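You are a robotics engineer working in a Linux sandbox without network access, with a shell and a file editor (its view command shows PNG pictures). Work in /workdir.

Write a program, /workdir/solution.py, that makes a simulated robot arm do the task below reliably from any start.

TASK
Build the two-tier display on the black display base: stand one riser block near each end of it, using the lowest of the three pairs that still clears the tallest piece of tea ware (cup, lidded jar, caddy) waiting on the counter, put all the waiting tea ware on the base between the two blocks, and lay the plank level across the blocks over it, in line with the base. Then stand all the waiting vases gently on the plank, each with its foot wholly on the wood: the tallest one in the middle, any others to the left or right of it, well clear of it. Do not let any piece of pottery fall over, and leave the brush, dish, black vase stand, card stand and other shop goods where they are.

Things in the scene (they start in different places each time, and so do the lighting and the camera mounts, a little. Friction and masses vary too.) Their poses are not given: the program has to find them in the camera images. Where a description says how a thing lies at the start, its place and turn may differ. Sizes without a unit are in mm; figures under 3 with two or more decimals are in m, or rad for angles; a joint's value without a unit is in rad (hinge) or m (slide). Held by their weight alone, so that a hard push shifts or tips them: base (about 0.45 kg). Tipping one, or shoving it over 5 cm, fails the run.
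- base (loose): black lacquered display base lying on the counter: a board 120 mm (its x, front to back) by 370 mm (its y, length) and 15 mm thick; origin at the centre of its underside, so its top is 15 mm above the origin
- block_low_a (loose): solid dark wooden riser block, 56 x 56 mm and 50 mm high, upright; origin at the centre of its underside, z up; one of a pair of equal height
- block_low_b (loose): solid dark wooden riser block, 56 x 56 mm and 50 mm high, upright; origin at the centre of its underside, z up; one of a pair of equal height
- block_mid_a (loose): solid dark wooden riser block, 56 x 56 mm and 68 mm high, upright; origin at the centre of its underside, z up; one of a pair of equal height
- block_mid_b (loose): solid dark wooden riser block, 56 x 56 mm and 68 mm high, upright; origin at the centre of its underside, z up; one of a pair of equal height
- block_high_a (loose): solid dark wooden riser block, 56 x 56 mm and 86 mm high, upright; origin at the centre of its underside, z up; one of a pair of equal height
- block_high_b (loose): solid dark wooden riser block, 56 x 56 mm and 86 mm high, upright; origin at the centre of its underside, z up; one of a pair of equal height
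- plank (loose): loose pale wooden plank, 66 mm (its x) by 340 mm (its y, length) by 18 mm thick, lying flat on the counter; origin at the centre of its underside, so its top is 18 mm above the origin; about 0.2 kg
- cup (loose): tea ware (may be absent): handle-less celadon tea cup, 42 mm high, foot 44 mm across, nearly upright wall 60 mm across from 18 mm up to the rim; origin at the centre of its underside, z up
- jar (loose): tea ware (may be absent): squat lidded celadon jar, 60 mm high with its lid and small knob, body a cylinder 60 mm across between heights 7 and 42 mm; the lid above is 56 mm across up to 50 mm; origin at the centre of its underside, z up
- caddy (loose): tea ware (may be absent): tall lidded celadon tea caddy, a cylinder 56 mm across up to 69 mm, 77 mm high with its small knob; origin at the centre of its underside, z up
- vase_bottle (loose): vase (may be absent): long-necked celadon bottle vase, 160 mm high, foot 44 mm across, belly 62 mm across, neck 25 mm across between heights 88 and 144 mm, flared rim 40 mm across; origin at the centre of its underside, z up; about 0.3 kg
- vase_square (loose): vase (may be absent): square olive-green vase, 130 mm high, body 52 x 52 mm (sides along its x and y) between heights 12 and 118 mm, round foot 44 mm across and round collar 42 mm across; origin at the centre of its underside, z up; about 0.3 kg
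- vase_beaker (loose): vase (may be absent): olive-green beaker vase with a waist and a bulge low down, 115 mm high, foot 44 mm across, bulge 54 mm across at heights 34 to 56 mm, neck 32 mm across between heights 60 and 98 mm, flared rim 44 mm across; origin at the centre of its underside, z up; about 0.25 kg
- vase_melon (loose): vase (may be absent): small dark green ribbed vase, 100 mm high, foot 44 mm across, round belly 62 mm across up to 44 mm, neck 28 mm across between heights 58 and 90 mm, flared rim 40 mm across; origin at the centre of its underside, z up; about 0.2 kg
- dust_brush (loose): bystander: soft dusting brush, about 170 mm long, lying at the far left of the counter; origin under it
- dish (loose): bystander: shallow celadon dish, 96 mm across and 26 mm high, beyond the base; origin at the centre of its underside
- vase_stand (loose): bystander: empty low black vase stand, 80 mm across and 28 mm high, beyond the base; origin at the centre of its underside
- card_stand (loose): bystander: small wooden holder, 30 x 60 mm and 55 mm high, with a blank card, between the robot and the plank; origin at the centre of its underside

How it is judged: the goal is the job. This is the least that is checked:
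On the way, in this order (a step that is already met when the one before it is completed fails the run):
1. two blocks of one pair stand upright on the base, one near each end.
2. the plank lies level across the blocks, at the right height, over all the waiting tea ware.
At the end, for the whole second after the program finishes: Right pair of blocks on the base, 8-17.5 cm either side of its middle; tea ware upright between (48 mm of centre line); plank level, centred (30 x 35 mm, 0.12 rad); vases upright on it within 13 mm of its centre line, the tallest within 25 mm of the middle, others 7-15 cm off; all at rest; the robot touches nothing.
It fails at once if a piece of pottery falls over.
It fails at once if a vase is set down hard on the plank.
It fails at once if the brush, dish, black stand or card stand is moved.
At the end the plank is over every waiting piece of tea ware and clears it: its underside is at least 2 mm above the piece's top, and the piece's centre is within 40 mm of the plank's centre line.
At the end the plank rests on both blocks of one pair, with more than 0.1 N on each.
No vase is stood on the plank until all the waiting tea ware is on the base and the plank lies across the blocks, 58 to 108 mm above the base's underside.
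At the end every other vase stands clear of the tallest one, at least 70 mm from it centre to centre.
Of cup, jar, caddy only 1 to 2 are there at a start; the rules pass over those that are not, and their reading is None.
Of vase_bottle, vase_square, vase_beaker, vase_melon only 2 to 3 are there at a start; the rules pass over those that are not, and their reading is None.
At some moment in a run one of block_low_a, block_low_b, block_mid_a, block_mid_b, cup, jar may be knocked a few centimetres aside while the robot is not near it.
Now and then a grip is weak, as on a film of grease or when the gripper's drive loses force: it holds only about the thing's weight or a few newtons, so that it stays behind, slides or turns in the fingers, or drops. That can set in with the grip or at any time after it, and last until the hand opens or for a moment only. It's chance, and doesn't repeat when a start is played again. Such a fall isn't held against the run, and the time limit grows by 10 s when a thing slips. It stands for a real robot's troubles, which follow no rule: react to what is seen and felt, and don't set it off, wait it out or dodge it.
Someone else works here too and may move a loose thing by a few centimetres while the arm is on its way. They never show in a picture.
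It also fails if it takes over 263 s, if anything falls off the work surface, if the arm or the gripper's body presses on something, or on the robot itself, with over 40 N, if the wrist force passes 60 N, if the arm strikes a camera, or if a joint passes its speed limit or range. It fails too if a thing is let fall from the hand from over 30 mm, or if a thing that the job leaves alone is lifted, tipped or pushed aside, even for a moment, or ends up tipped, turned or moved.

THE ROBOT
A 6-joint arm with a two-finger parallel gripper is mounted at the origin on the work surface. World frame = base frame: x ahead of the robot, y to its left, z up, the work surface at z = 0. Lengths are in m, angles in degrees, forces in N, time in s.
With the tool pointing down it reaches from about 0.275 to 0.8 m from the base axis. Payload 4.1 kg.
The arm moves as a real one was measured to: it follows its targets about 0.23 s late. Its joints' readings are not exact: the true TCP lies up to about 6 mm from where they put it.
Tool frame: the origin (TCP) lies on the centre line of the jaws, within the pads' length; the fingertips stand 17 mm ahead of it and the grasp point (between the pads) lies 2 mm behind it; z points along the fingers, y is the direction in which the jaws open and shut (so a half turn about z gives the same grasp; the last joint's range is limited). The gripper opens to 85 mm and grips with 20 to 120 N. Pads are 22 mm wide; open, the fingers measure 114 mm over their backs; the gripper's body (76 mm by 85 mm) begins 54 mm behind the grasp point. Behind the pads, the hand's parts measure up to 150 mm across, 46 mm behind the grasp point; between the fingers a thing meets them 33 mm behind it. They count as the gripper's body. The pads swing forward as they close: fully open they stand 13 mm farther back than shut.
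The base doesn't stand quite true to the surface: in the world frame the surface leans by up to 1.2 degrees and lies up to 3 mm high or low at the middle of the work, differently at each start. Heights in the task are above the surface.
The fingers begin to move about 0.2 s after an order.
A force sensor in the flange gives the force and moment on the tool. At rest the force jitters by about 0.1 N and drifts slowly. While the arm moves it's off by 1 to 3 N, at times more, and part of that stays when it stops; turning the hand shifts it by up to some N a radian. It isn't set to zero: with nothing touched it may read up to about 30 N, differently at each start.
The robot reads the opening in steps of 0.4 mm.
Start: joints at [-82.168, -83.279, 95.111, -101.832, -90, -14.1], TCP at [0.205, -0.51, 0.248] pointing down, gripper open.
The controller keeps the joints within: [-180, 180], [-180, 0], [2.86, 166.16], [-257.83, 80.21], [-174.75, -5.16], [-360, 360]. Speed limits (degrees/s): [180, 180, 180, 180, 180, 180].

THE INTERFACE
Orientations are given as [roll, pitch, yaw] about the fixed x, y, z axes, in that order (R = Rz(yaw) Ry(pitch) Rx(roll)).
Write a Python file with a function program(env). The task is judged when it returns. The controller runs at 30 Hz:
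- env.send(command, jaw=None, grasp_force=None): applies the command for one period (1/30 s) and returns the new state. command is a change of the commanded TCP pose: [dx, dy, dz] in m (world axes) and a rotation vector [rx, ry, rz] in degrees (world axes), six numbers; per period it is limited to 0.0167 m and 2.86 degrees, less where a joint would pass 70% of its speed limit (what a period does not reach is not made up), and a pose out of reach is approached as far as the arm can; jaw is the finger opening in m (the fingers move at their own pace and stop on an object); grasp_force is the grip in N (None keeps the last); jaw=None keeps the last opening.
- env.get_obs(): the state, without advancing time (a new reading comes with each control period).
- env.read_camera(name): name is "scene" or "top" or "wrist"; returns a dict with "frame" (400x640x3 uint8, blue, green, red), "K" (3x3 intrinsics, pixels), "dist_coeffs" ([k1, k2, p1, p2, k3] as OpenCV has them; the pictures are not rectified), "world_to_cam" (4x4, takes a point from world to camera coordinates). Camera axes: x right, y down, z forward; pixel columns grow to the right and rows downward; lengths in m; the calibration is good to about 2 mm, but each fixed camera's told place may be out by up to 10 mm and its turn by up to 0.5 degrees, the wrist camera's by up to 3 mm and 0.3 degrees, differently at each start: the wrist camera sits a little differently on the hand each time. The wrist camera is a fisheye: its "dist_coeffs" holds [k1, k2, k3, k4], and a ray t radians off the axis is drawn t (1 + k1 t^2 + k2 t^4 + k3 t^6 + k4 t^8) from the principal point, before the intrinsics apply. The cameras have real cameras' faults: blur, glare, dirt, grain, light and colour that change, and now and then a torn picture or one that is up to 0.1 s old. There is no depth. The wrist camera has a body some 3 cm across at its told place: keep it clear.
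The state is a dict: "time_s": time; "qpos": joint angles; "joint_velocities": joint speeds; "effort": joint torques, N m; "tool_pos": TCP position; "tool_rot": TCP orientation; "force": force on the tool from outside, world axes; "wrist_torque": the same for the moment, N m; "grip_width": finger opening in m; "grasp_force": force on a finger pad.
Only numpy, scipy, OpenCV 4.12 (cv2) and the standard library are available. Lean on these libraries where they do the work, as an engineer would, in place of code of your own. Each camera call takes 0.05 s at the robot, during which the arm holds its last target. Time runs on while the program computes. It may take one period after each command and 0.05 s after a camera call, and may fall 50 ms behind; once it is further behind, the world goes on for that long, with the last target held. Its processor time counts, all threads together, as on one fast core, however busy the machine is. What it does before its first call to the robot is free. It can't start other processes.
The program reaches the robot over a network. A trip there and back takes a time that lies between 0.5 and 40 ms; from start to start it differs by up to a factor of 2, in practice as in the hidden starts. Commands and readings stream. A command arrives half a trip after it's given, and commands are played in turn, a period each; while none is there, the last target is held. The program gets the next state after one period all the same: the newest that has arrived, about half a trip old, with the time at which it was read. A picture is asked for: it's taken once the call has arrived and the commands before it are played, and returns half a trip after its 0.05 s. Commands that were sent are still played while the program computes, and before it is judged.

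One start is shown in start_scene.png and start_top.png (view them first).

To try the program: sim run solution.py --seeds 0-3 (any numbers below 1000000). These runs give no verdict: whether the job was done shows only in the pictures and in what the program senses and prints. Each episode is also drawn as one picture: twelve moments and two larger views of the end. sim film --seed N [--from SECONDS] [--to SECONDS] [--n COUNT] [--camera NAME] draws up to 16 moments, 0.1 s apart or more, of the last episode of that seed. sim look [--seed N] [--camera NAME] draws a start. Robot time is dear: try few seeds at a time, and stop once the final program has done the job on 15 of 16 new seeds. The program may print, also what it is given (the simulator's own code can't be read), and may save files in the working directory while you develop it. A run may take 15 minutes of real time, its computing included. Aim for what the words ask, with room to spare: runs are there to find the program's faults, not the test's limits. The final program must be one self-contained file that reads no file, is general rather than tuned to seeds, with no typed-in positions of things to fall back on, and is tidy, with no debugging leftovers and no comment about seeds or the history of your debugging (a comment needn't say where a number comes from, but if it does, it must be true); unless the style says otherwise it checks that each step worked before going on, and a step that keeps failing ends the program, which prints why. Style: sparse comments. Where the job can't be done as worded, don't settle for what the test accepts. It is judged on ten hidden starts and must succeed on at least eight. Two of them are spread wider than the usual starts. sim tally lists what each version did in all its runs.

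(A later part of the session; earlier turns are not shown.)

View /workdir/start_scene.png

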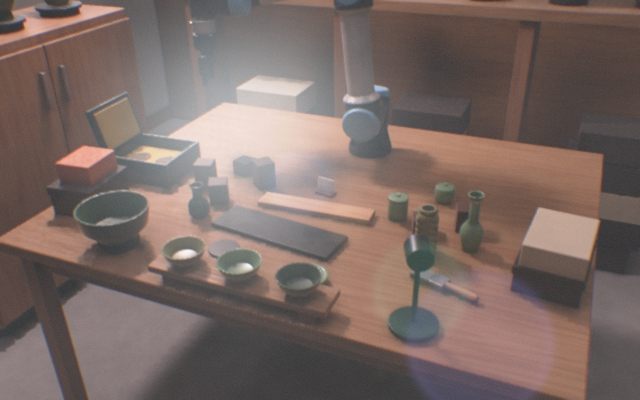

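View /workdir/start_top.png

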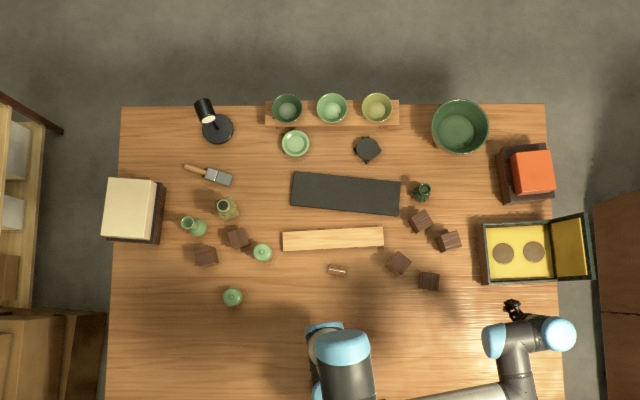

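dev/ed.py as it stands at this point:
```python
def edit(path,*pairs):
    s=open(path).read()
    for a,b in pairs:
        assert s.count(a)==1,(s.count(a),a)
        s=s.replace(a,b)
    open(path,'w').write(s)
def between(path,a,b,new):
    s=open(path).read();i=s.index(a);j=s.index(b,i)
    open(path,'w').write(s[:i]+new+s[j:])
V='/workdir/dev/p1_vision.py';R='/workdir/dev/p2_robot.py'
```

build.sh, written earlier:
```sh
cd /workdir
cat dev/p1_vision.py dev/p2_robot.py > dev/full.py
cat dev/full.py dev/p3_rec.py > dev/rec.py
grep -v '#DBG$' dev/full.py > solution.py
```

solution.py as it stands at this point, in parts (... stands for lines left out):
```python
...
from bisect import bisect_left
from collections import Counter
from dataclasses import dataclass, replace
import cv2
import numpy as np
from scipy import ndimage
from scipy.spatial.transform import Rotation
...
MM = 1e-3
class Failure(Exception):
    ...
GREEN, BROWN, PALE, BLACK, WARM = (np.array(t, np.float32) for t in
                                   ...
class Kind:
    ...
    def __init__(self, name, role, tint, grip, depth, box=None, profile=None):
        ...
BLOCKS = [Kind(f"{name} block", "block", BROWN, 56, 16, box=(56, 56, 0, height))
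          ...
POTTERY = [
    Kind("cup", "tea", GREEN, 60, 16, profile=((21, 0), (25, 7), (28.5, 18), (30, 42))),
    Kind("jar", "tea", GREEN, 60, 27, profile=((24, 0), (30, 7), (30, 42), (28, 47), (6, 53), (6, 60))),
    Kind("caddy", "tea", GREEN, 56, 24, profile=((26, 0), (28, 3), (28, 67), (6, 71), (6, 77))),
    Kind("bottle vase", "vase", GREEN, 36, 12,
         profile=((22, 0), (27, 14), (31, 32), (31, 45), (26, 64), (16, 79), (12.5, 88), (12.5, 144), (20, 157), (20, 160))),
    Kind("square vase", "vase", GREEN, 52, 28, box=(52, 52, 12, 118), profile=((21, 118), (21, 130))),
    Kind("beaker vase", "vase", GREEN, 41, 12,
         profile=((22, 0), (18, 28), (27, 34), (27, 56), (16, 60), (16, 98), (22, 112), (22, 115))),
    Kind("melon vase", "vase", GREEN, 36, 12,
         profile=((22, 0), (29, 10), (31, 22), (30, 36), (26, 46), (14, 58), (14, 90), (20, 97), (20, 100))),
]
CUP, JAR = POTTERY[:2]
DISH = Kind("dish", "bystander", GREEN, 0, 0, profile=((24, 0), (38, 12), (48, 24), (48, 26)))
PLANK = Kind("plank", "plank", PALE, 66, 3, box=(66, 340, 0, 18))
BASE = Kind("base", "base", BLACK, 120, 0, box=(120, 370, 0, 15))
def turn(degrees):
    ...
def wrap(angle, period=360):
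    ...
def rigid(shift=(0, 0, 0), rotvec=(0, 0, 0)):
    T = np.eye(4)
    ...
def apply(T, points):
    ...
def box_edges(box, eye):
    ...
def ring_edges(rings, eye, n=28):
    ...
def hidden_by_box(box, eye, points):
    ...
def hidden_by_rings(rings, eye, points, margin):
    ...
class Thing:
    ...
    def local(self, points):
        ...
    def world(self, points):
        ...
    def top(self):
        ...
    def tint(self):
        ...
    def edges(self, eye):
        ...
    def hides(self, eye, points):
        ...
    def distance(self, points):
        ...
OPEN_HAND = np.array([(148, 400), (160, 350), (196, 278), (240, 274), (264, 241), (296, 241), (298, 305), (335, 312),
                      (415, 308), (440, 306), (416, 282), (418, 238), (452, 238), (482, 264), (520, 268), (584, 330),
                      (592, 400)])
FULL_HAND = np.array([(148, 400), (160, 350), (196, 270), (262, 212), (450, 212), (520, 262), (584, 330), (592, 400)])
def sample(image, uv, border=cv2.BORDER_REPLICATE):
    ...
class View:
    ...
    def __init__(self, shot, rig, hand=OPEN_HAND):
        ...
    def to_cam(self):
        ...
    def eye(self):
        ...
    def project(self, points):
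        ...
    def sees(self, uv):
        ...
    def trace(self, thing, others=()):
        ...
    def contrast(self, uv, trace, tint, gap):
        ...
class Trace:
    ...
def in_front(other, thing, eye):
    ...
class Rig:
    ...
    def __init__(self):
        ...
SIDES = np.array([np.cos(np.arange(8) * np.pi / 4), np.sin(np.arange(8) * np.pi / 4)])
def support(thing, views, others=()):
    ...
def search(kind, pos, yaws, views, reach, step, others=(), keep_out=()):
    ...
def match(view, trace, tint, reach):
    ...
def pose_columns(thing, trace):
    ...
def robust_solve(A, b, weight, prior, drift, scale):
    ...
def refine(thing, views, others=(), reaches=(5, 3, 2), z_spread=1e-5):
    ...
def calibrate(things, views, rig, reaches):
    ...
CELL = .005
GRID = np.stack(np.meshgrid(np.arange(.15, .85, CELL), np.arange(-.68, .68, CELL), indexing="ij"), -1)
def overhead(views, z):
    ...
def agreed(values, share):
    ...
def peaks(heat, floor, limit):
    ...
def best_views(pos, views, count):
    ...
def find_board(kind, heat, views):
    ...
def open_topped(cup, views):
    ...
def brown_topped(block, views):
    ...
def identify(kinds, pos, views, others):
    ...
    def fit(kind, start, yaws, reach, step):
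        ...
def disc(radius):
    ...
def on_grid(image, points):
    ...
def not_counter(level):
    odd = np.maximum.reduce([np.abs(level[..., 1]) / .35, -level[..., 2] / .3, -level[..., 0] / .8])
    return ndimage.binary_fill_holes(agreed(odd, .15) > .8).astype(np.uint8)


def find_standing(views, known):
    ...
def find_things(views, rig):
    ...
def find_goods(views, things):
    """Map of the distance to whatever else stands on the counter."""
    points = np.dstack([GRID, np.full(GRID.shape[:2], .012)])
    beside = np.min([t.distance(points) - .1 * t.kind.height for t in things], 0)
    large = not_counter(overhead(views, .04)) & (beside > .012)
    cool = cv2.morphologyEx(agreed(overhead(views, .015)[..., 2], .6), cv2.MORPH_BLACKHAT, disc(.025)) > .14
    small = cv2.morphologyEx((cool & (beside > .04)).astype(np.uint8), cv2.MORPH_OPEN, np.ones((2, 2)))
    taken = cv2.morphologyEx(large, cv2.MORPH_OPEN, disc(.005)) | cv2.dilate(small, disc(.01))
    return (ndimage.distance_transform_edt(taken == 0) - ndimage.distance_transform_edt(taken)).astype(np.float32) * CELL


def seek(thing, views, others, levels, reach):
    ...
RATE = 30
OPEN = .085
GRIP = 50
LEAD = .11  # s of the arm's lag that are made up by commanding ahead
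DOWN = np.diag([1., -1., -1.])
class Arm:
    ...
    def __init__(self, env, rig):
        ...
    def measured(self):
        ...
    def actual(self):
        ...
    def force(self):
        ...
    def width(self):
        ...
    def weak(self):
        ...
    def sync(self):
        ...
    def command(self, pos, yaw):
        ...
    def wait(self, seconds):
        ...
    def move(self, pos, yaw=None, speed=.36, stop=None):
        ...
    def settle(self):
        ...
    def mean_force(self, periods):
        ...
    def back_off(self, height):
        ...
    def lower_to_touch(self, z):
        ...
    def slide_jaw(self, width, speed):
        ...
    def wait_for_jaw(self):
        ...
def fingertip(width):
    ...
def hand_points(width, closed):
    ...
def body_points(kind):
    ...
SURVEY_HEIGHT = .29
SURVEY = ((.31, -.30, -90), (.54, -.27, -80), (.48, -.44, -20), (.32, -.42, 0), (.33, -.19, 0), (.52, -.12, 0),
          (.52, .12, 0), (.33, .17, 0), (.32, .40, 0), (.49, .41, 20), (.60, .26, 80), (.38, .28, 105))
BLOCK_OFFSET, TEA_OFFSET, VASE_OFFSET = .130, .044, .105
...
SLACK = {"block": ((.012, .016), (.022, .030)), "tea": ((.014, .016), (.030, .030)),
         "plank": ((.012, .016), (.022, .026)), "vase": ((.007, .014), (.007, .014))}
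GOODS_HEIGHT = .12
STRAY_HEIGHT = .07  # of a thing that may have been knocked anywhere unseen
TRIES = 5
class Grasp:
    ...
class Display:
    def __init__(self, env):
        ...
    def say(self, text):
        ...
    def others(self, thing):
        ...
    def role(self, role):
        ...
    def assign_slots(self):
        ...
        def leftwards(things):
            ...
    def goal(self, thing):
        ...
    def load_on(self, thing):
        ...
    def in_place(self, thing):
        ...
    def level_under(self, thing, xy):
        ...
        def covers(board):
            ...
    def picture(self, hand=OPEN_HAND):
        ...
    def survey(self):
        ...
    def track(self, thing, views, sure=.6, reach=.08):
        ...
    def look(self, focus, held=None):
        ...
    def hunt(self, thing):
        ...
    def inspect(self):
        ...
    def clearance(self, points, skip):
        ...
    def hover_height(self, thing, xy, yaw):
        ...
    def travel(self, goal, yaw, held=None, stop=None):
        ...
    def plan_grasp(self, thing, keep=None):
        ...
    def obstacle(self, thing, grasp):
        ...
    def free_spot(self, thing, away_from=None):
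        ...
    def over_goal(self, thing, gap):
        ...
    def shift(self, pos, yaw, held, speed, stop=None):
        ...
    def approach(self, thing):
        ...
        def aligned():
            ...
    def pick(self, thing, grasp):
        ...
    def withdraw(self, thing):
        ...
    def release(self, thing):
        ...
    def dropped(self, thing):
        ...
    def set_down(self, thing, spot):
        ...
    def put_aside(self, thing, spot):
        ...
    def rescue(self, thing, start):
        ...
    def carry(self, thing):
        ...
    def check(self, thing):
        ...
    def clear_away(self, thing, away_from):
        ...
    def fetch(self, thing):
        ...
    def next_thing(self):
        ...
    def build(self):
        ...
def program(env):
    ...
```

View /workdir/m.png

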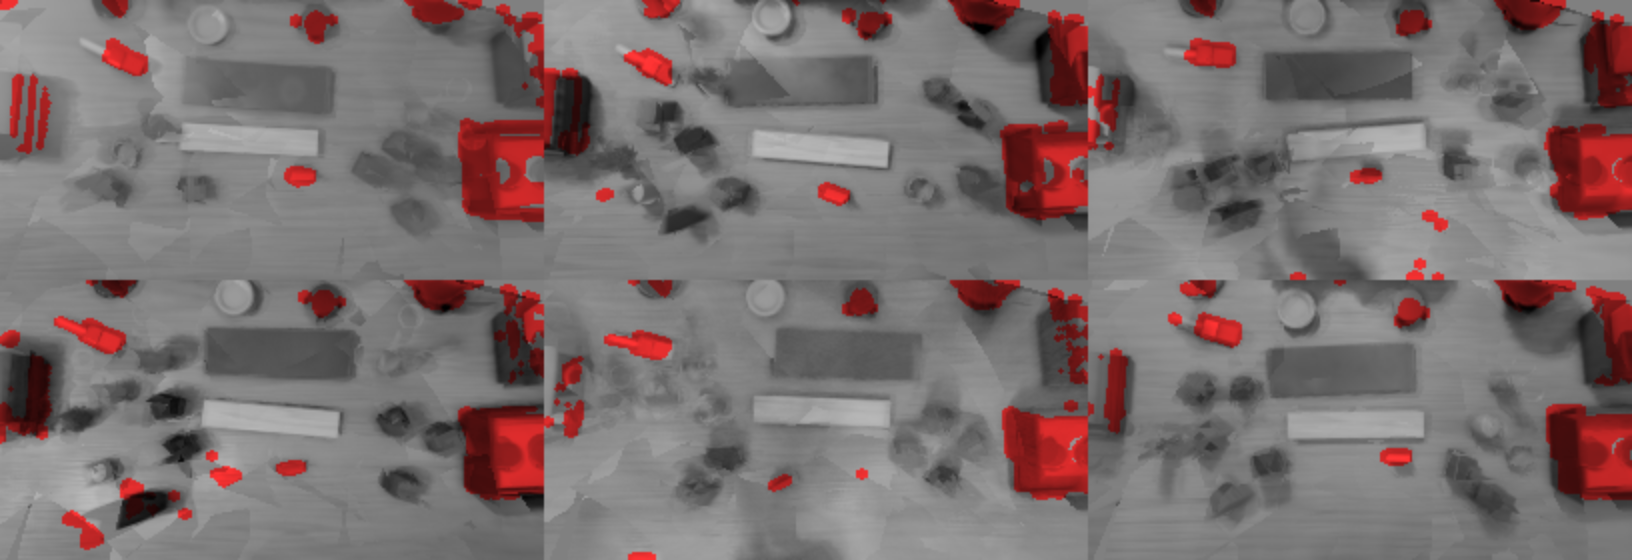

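```bash
cd /workdir/dev; python3 - <<'E'
from ed import *
edit(V,("    odd = np.maximum.reduce([np.abs(level[..., 1]) / .35, -level[..., 2] / .3, -level[..., 0] / .8])\n","    bright, green, warmth = np.moveaxis(level, -1, 0)\n    odd = np.maximum.reduce([np.abs(green) / .35, -warmth / .3, -bright / .8, bright / .5])\n"),
("    return (ndimage.distance_transform_edt(taken == 0)","    taken = cv2.morphologyEx(taken, cv2.MORPH_CLOSE, disc(.02)) & (beside > .012)\n    return (ndimage.distance_transform_edt(taken == 0)"))
E
sh build.sh; cd ..
cat > dev/run.sh <<'E'
cd /workdir; L=dev/log_$2.txt
sim run dev/rec.py --seeds $1 > $L
awk '/^seed [0-9]+: /{s=$2;sub(":","",s)} /^    saved/{print $2,s}' $L | while read k s; do mv dev/data/r$k.pkl dev/data/$2$s.pkl; done
grep -vE "^ {7,}[a-z\[]|printed|saved|drawn" $L | sed 's/(forces smoothed.*limit)//' | cut -c1-220; grep -E "UNSEEN|resync" $L
E
sh dev/run.sh 5,7,8,9,10,11 c
```

```text
seed 5: ran (167.83 s, 6.03 s of it while the program computed)
  peaks : {'wrist_N': 18.17, 'joint_speed': 0.51}; upsets: ['jar knocked at 54.2 s']
      17.6 s  found base, plank, dish, jar, caddy, bottle vase, square vase, melon vase, high block, high block, mid block, mid block, low block, low block
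      17.6 s  fetching the high block
      37.7 s  fetching the high block
      54.7 s  fetching the caddy
      56.8 s  the jar is 40 mm from where it was expected
      72.2 s  fetching the jar
      93.5 s  fetching the plank
     112.9 s  fetching the bottle vase
     127.2 s  fetching the square vase
     145.2 s  fetching the melon vase
     166.3 s  the display is complete
seed 7: ran (178.2 s, 23.87 s of it while the program computed)
  peaks : {'wrist_N': 7.76, 'joint_speed': 0.51}; upsets: ['block_mid_a knocked at 38.5 s']
      17.6 s  found base, plank, cup, dish, jar, beaker vase, square vase, melon vase, high block, low block, low block, mid block, high block, mid block
      17.6 s  fetching the mid block
      37.4 s  fetching the mid block
      53.7 s  fetching the cup
      70.5 s  fetching the jar
      90.7 s  searching for the base
      95.9 s  the mid block is 54 mm from where it was expected
      95.9 s  the mid block is 18 mm from where it was expected
      95.9 s  fetching the mid block
     101.6 s  searching for the mid block
     132.2 s  the mid block was not felt to touch down
     134.3 s  fetching the mid block
     136.3 s  the mid block is 19 mm from where it was expected
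     142.5 s  fetching the plank
     143.5 s  the mid block is 16 mm from where it was expected
     145.0 s  fetching the mid block
     147.0 s  the mid block is 19 mm from where it was expected
     152.7 s  fetching the plank
     154.1 s  the mid block is 16 mm from where it was expected
     155.6 s  fetching the mid block
     157.6 s  the mid block is 19 mm from where it was expected
     163.3 s  fetching the plank
     164.7 s  the mid block is 16 mm from where it was expected
     166.2 s  fetching the mid block
     168.2 s  the mid block is 19 mm from where it was expected
     173.9 s  fetching the plank
     175.3 s  the mid block is 16 mm from where it was expected
    stopped: the mid block is still not where it should be after 5 tries
seed 8: ran (143.14 s, 6.37 s of it while the program computed)
  peaks : {'wrist_N': 20.03, 'joint_speed': 0.51}; upsets: ['block_mid_b knocked at 15.1 s', 'block_low_a was moved 16 mm at 23.8 s']
      17.6 s  found base, plank, dish, cup, bottle vase, square vase, mid block, high block, mid block, low block, high block, low block
      17.6 s  fetching the low block
      24.2 s  the low block is 16 mm from where it was expected
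      25.5 s  the mid block is 73 mm from where it was expected
      39.5 s  fetching the low block
      55.5 s  fetching the cup
      77.4 s  fetching the plank
      84.8 s  the grip on the plank is weak
      88.6 s  fetching the plank
     106.2 s  fetching the bottle vase
     120.5 s  fetching the square vase
     141.7 s  the display is complete
seed 9: stopped at 123.01 s: the force at the wrist passed 60 N (123.01 s, 15.71 s of it while the program computed)
  peaks : {'wrist_N': 68.04, 'joint_speed': 0.5}; upsets: ['block_low_a was moved 22 mm at 25.1 s', 'cup knocked at 37.9 s']
      17.6 s  found base, plank, dish, caddy, cup, beaker vase, bottle vase, mid block, high block, mid block, high block, low block, low block
      17.6 s  fetching the high block
      25.4 s  the low block is 22 mm from where it was expected
      39.0 s  fetching the high block
      55.3 s  fetching the caddy
      57.2 s  the cup is 48 mm from where it was expected
      71.8 s  fetching the cup
      84.9 s  the high block is 17 mm from where it was expected
      92.1 s  fetching the high block
      94.1 s  the high block is 17 mm from where it was expected
     100.2 s  fetching the plank
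     105.3 s  the plank is 81 mm from where it was expected
     106.6 s  searching for the plank
     111.3 s  the plank is 86 mm from where it was expected
     118.5 s  the plank is 94 mm from where it was expected
     119.8 s  the plank is 12 mm from where it was expected
seed 10: ran (152.42 s, 8.82 s of it while the program computed)
  peaks : {'wrist_N': 26.71, 'joint_speed': 0.51}; upsets: ['block_mid_a knocked at 15.7 s']
      17.6 s  found base, plank, dish, cup, jar, square vase, melon vase, high block, low block, low block, high block, mid block, mid block
      17.6 s  fetching the mid block
      24.5 s  the mid block is 105 mm from where it was expected
      39.8 s  the mid block is 103 mm from where it was expected
      39.8 s  fetching the mid block
      56.7 s  fetching the jar
      74.3 s  fetching the cup
      95.4 s  fetching the plank
     114.7 s  fetching the square vase
     130.9 s  fetching the melon vase
     150.9 s  the display is complete
seed 11: ran (130.46 s, 5.88 s of it while the program computed)
  peaks : {'wrist_N': 15.39, 'joint_speed': 0.51}; upsets: ['block_mid_a knocked at 22.5 s']
      17.6 s  found base, plank, dish, caddy, beaker vase, square vase, high block, mid block, low block, low block, high block, mid block
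      17.6 s  fetching the high block
      37.6 s  fetching the high block
      39.9 s  the mid block is 54 mm from where it was expected
      52.8 s  fetching the caddy
      73.4 s  fetching the plank
      92.3 s  fetching the square vase
     107.8 s  fetching the beaker vase
     129.0 s  the display is complete
6 run
          track high block: 0.29 0.29/0.46 d=[-0.   0.5 -0. ] -0.1 UNSEEN
          track beaker vase: 0.35 0.35/0.57 d=[ 2.7 -0.4 -0. ] 0.0 UNSEEN
          track base: 0.26 0.26/0.47 d=[ 1.9 -0.8 -0. ] -0.2 UNSEEN
          track mid block: 0.19 0.19/0.41 d=[ 0.1 -0.8  0. ] -1.5 UNSEEN
          track mid block: 0.22 0.22/0.41 d=[ 3.3 -0.5  0. ] 1.2 UNSEEN
          track mid block: 0.22 0.22/0.41 d=[ 3.3 -0.5  0. ] 1.2 UNSEEN
          track plank: 0.31 0.31/0.50 d=[-2.  -1.7 -0. ] 0.2 UNSEEN
          track plank: 0.30 0.30/0.50 d=[0.1 0.1 0. ] 0.0 UNSEEN
          track high block: 0.27 0.27/0.47 d=[ 0.4 -0.2 -0. ] -1.1 UNSEEN
          track mid block: 0.27 0.27/0.43 d=[-1.4 -1.1 -0. ] -0.8 UNSEEN
          track high block: 0.22 0.22/0.44 d=[0.4 1.  0. ] -0.7 UNSEEN
          track high block: 0.24 0.24/0.44 d=[0.4 1.  0. ] -0.9 UNSEEN
          track mid block: 0.19 0.19/0.43 d=[-1.  -2.3 -0. ] 1.4 UNSEEN
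          track mid block: 0.20 0.20/0.43 d=[-1.7 -2.2 -0. ] 1.4 UNSEEN
          track plank: 0.10 0.10/0.17 d=[-1.1 12.3 -0. ] -0.3 UNSEEN
          track plank: 0.08 0.08/0.17 d=[4.9 3.  0. ] -0.3 UNSEEN
          track plank: 0.08 0.08/0.17 d=[4.9 3.  0. ] -0.3 UNSEEN
          track plank: 0.29 0.29/0.53 d=[-0.1 -2.3  0. ] -0.1 UNSEEN
          track mid block: 0.20 0.20/0.32 d=[ 4.3 -3.1 -0. ] -0.4 UNSEEN
          track square vase: 0.33 0.33/0.54 d=[-1.1  2.2  0. ] -1.6 UNSEEN
          track plank: 0.29 0.29/0.51 d=[-1.9 -0.7 -0. ] 0.9 UNSEEN
```

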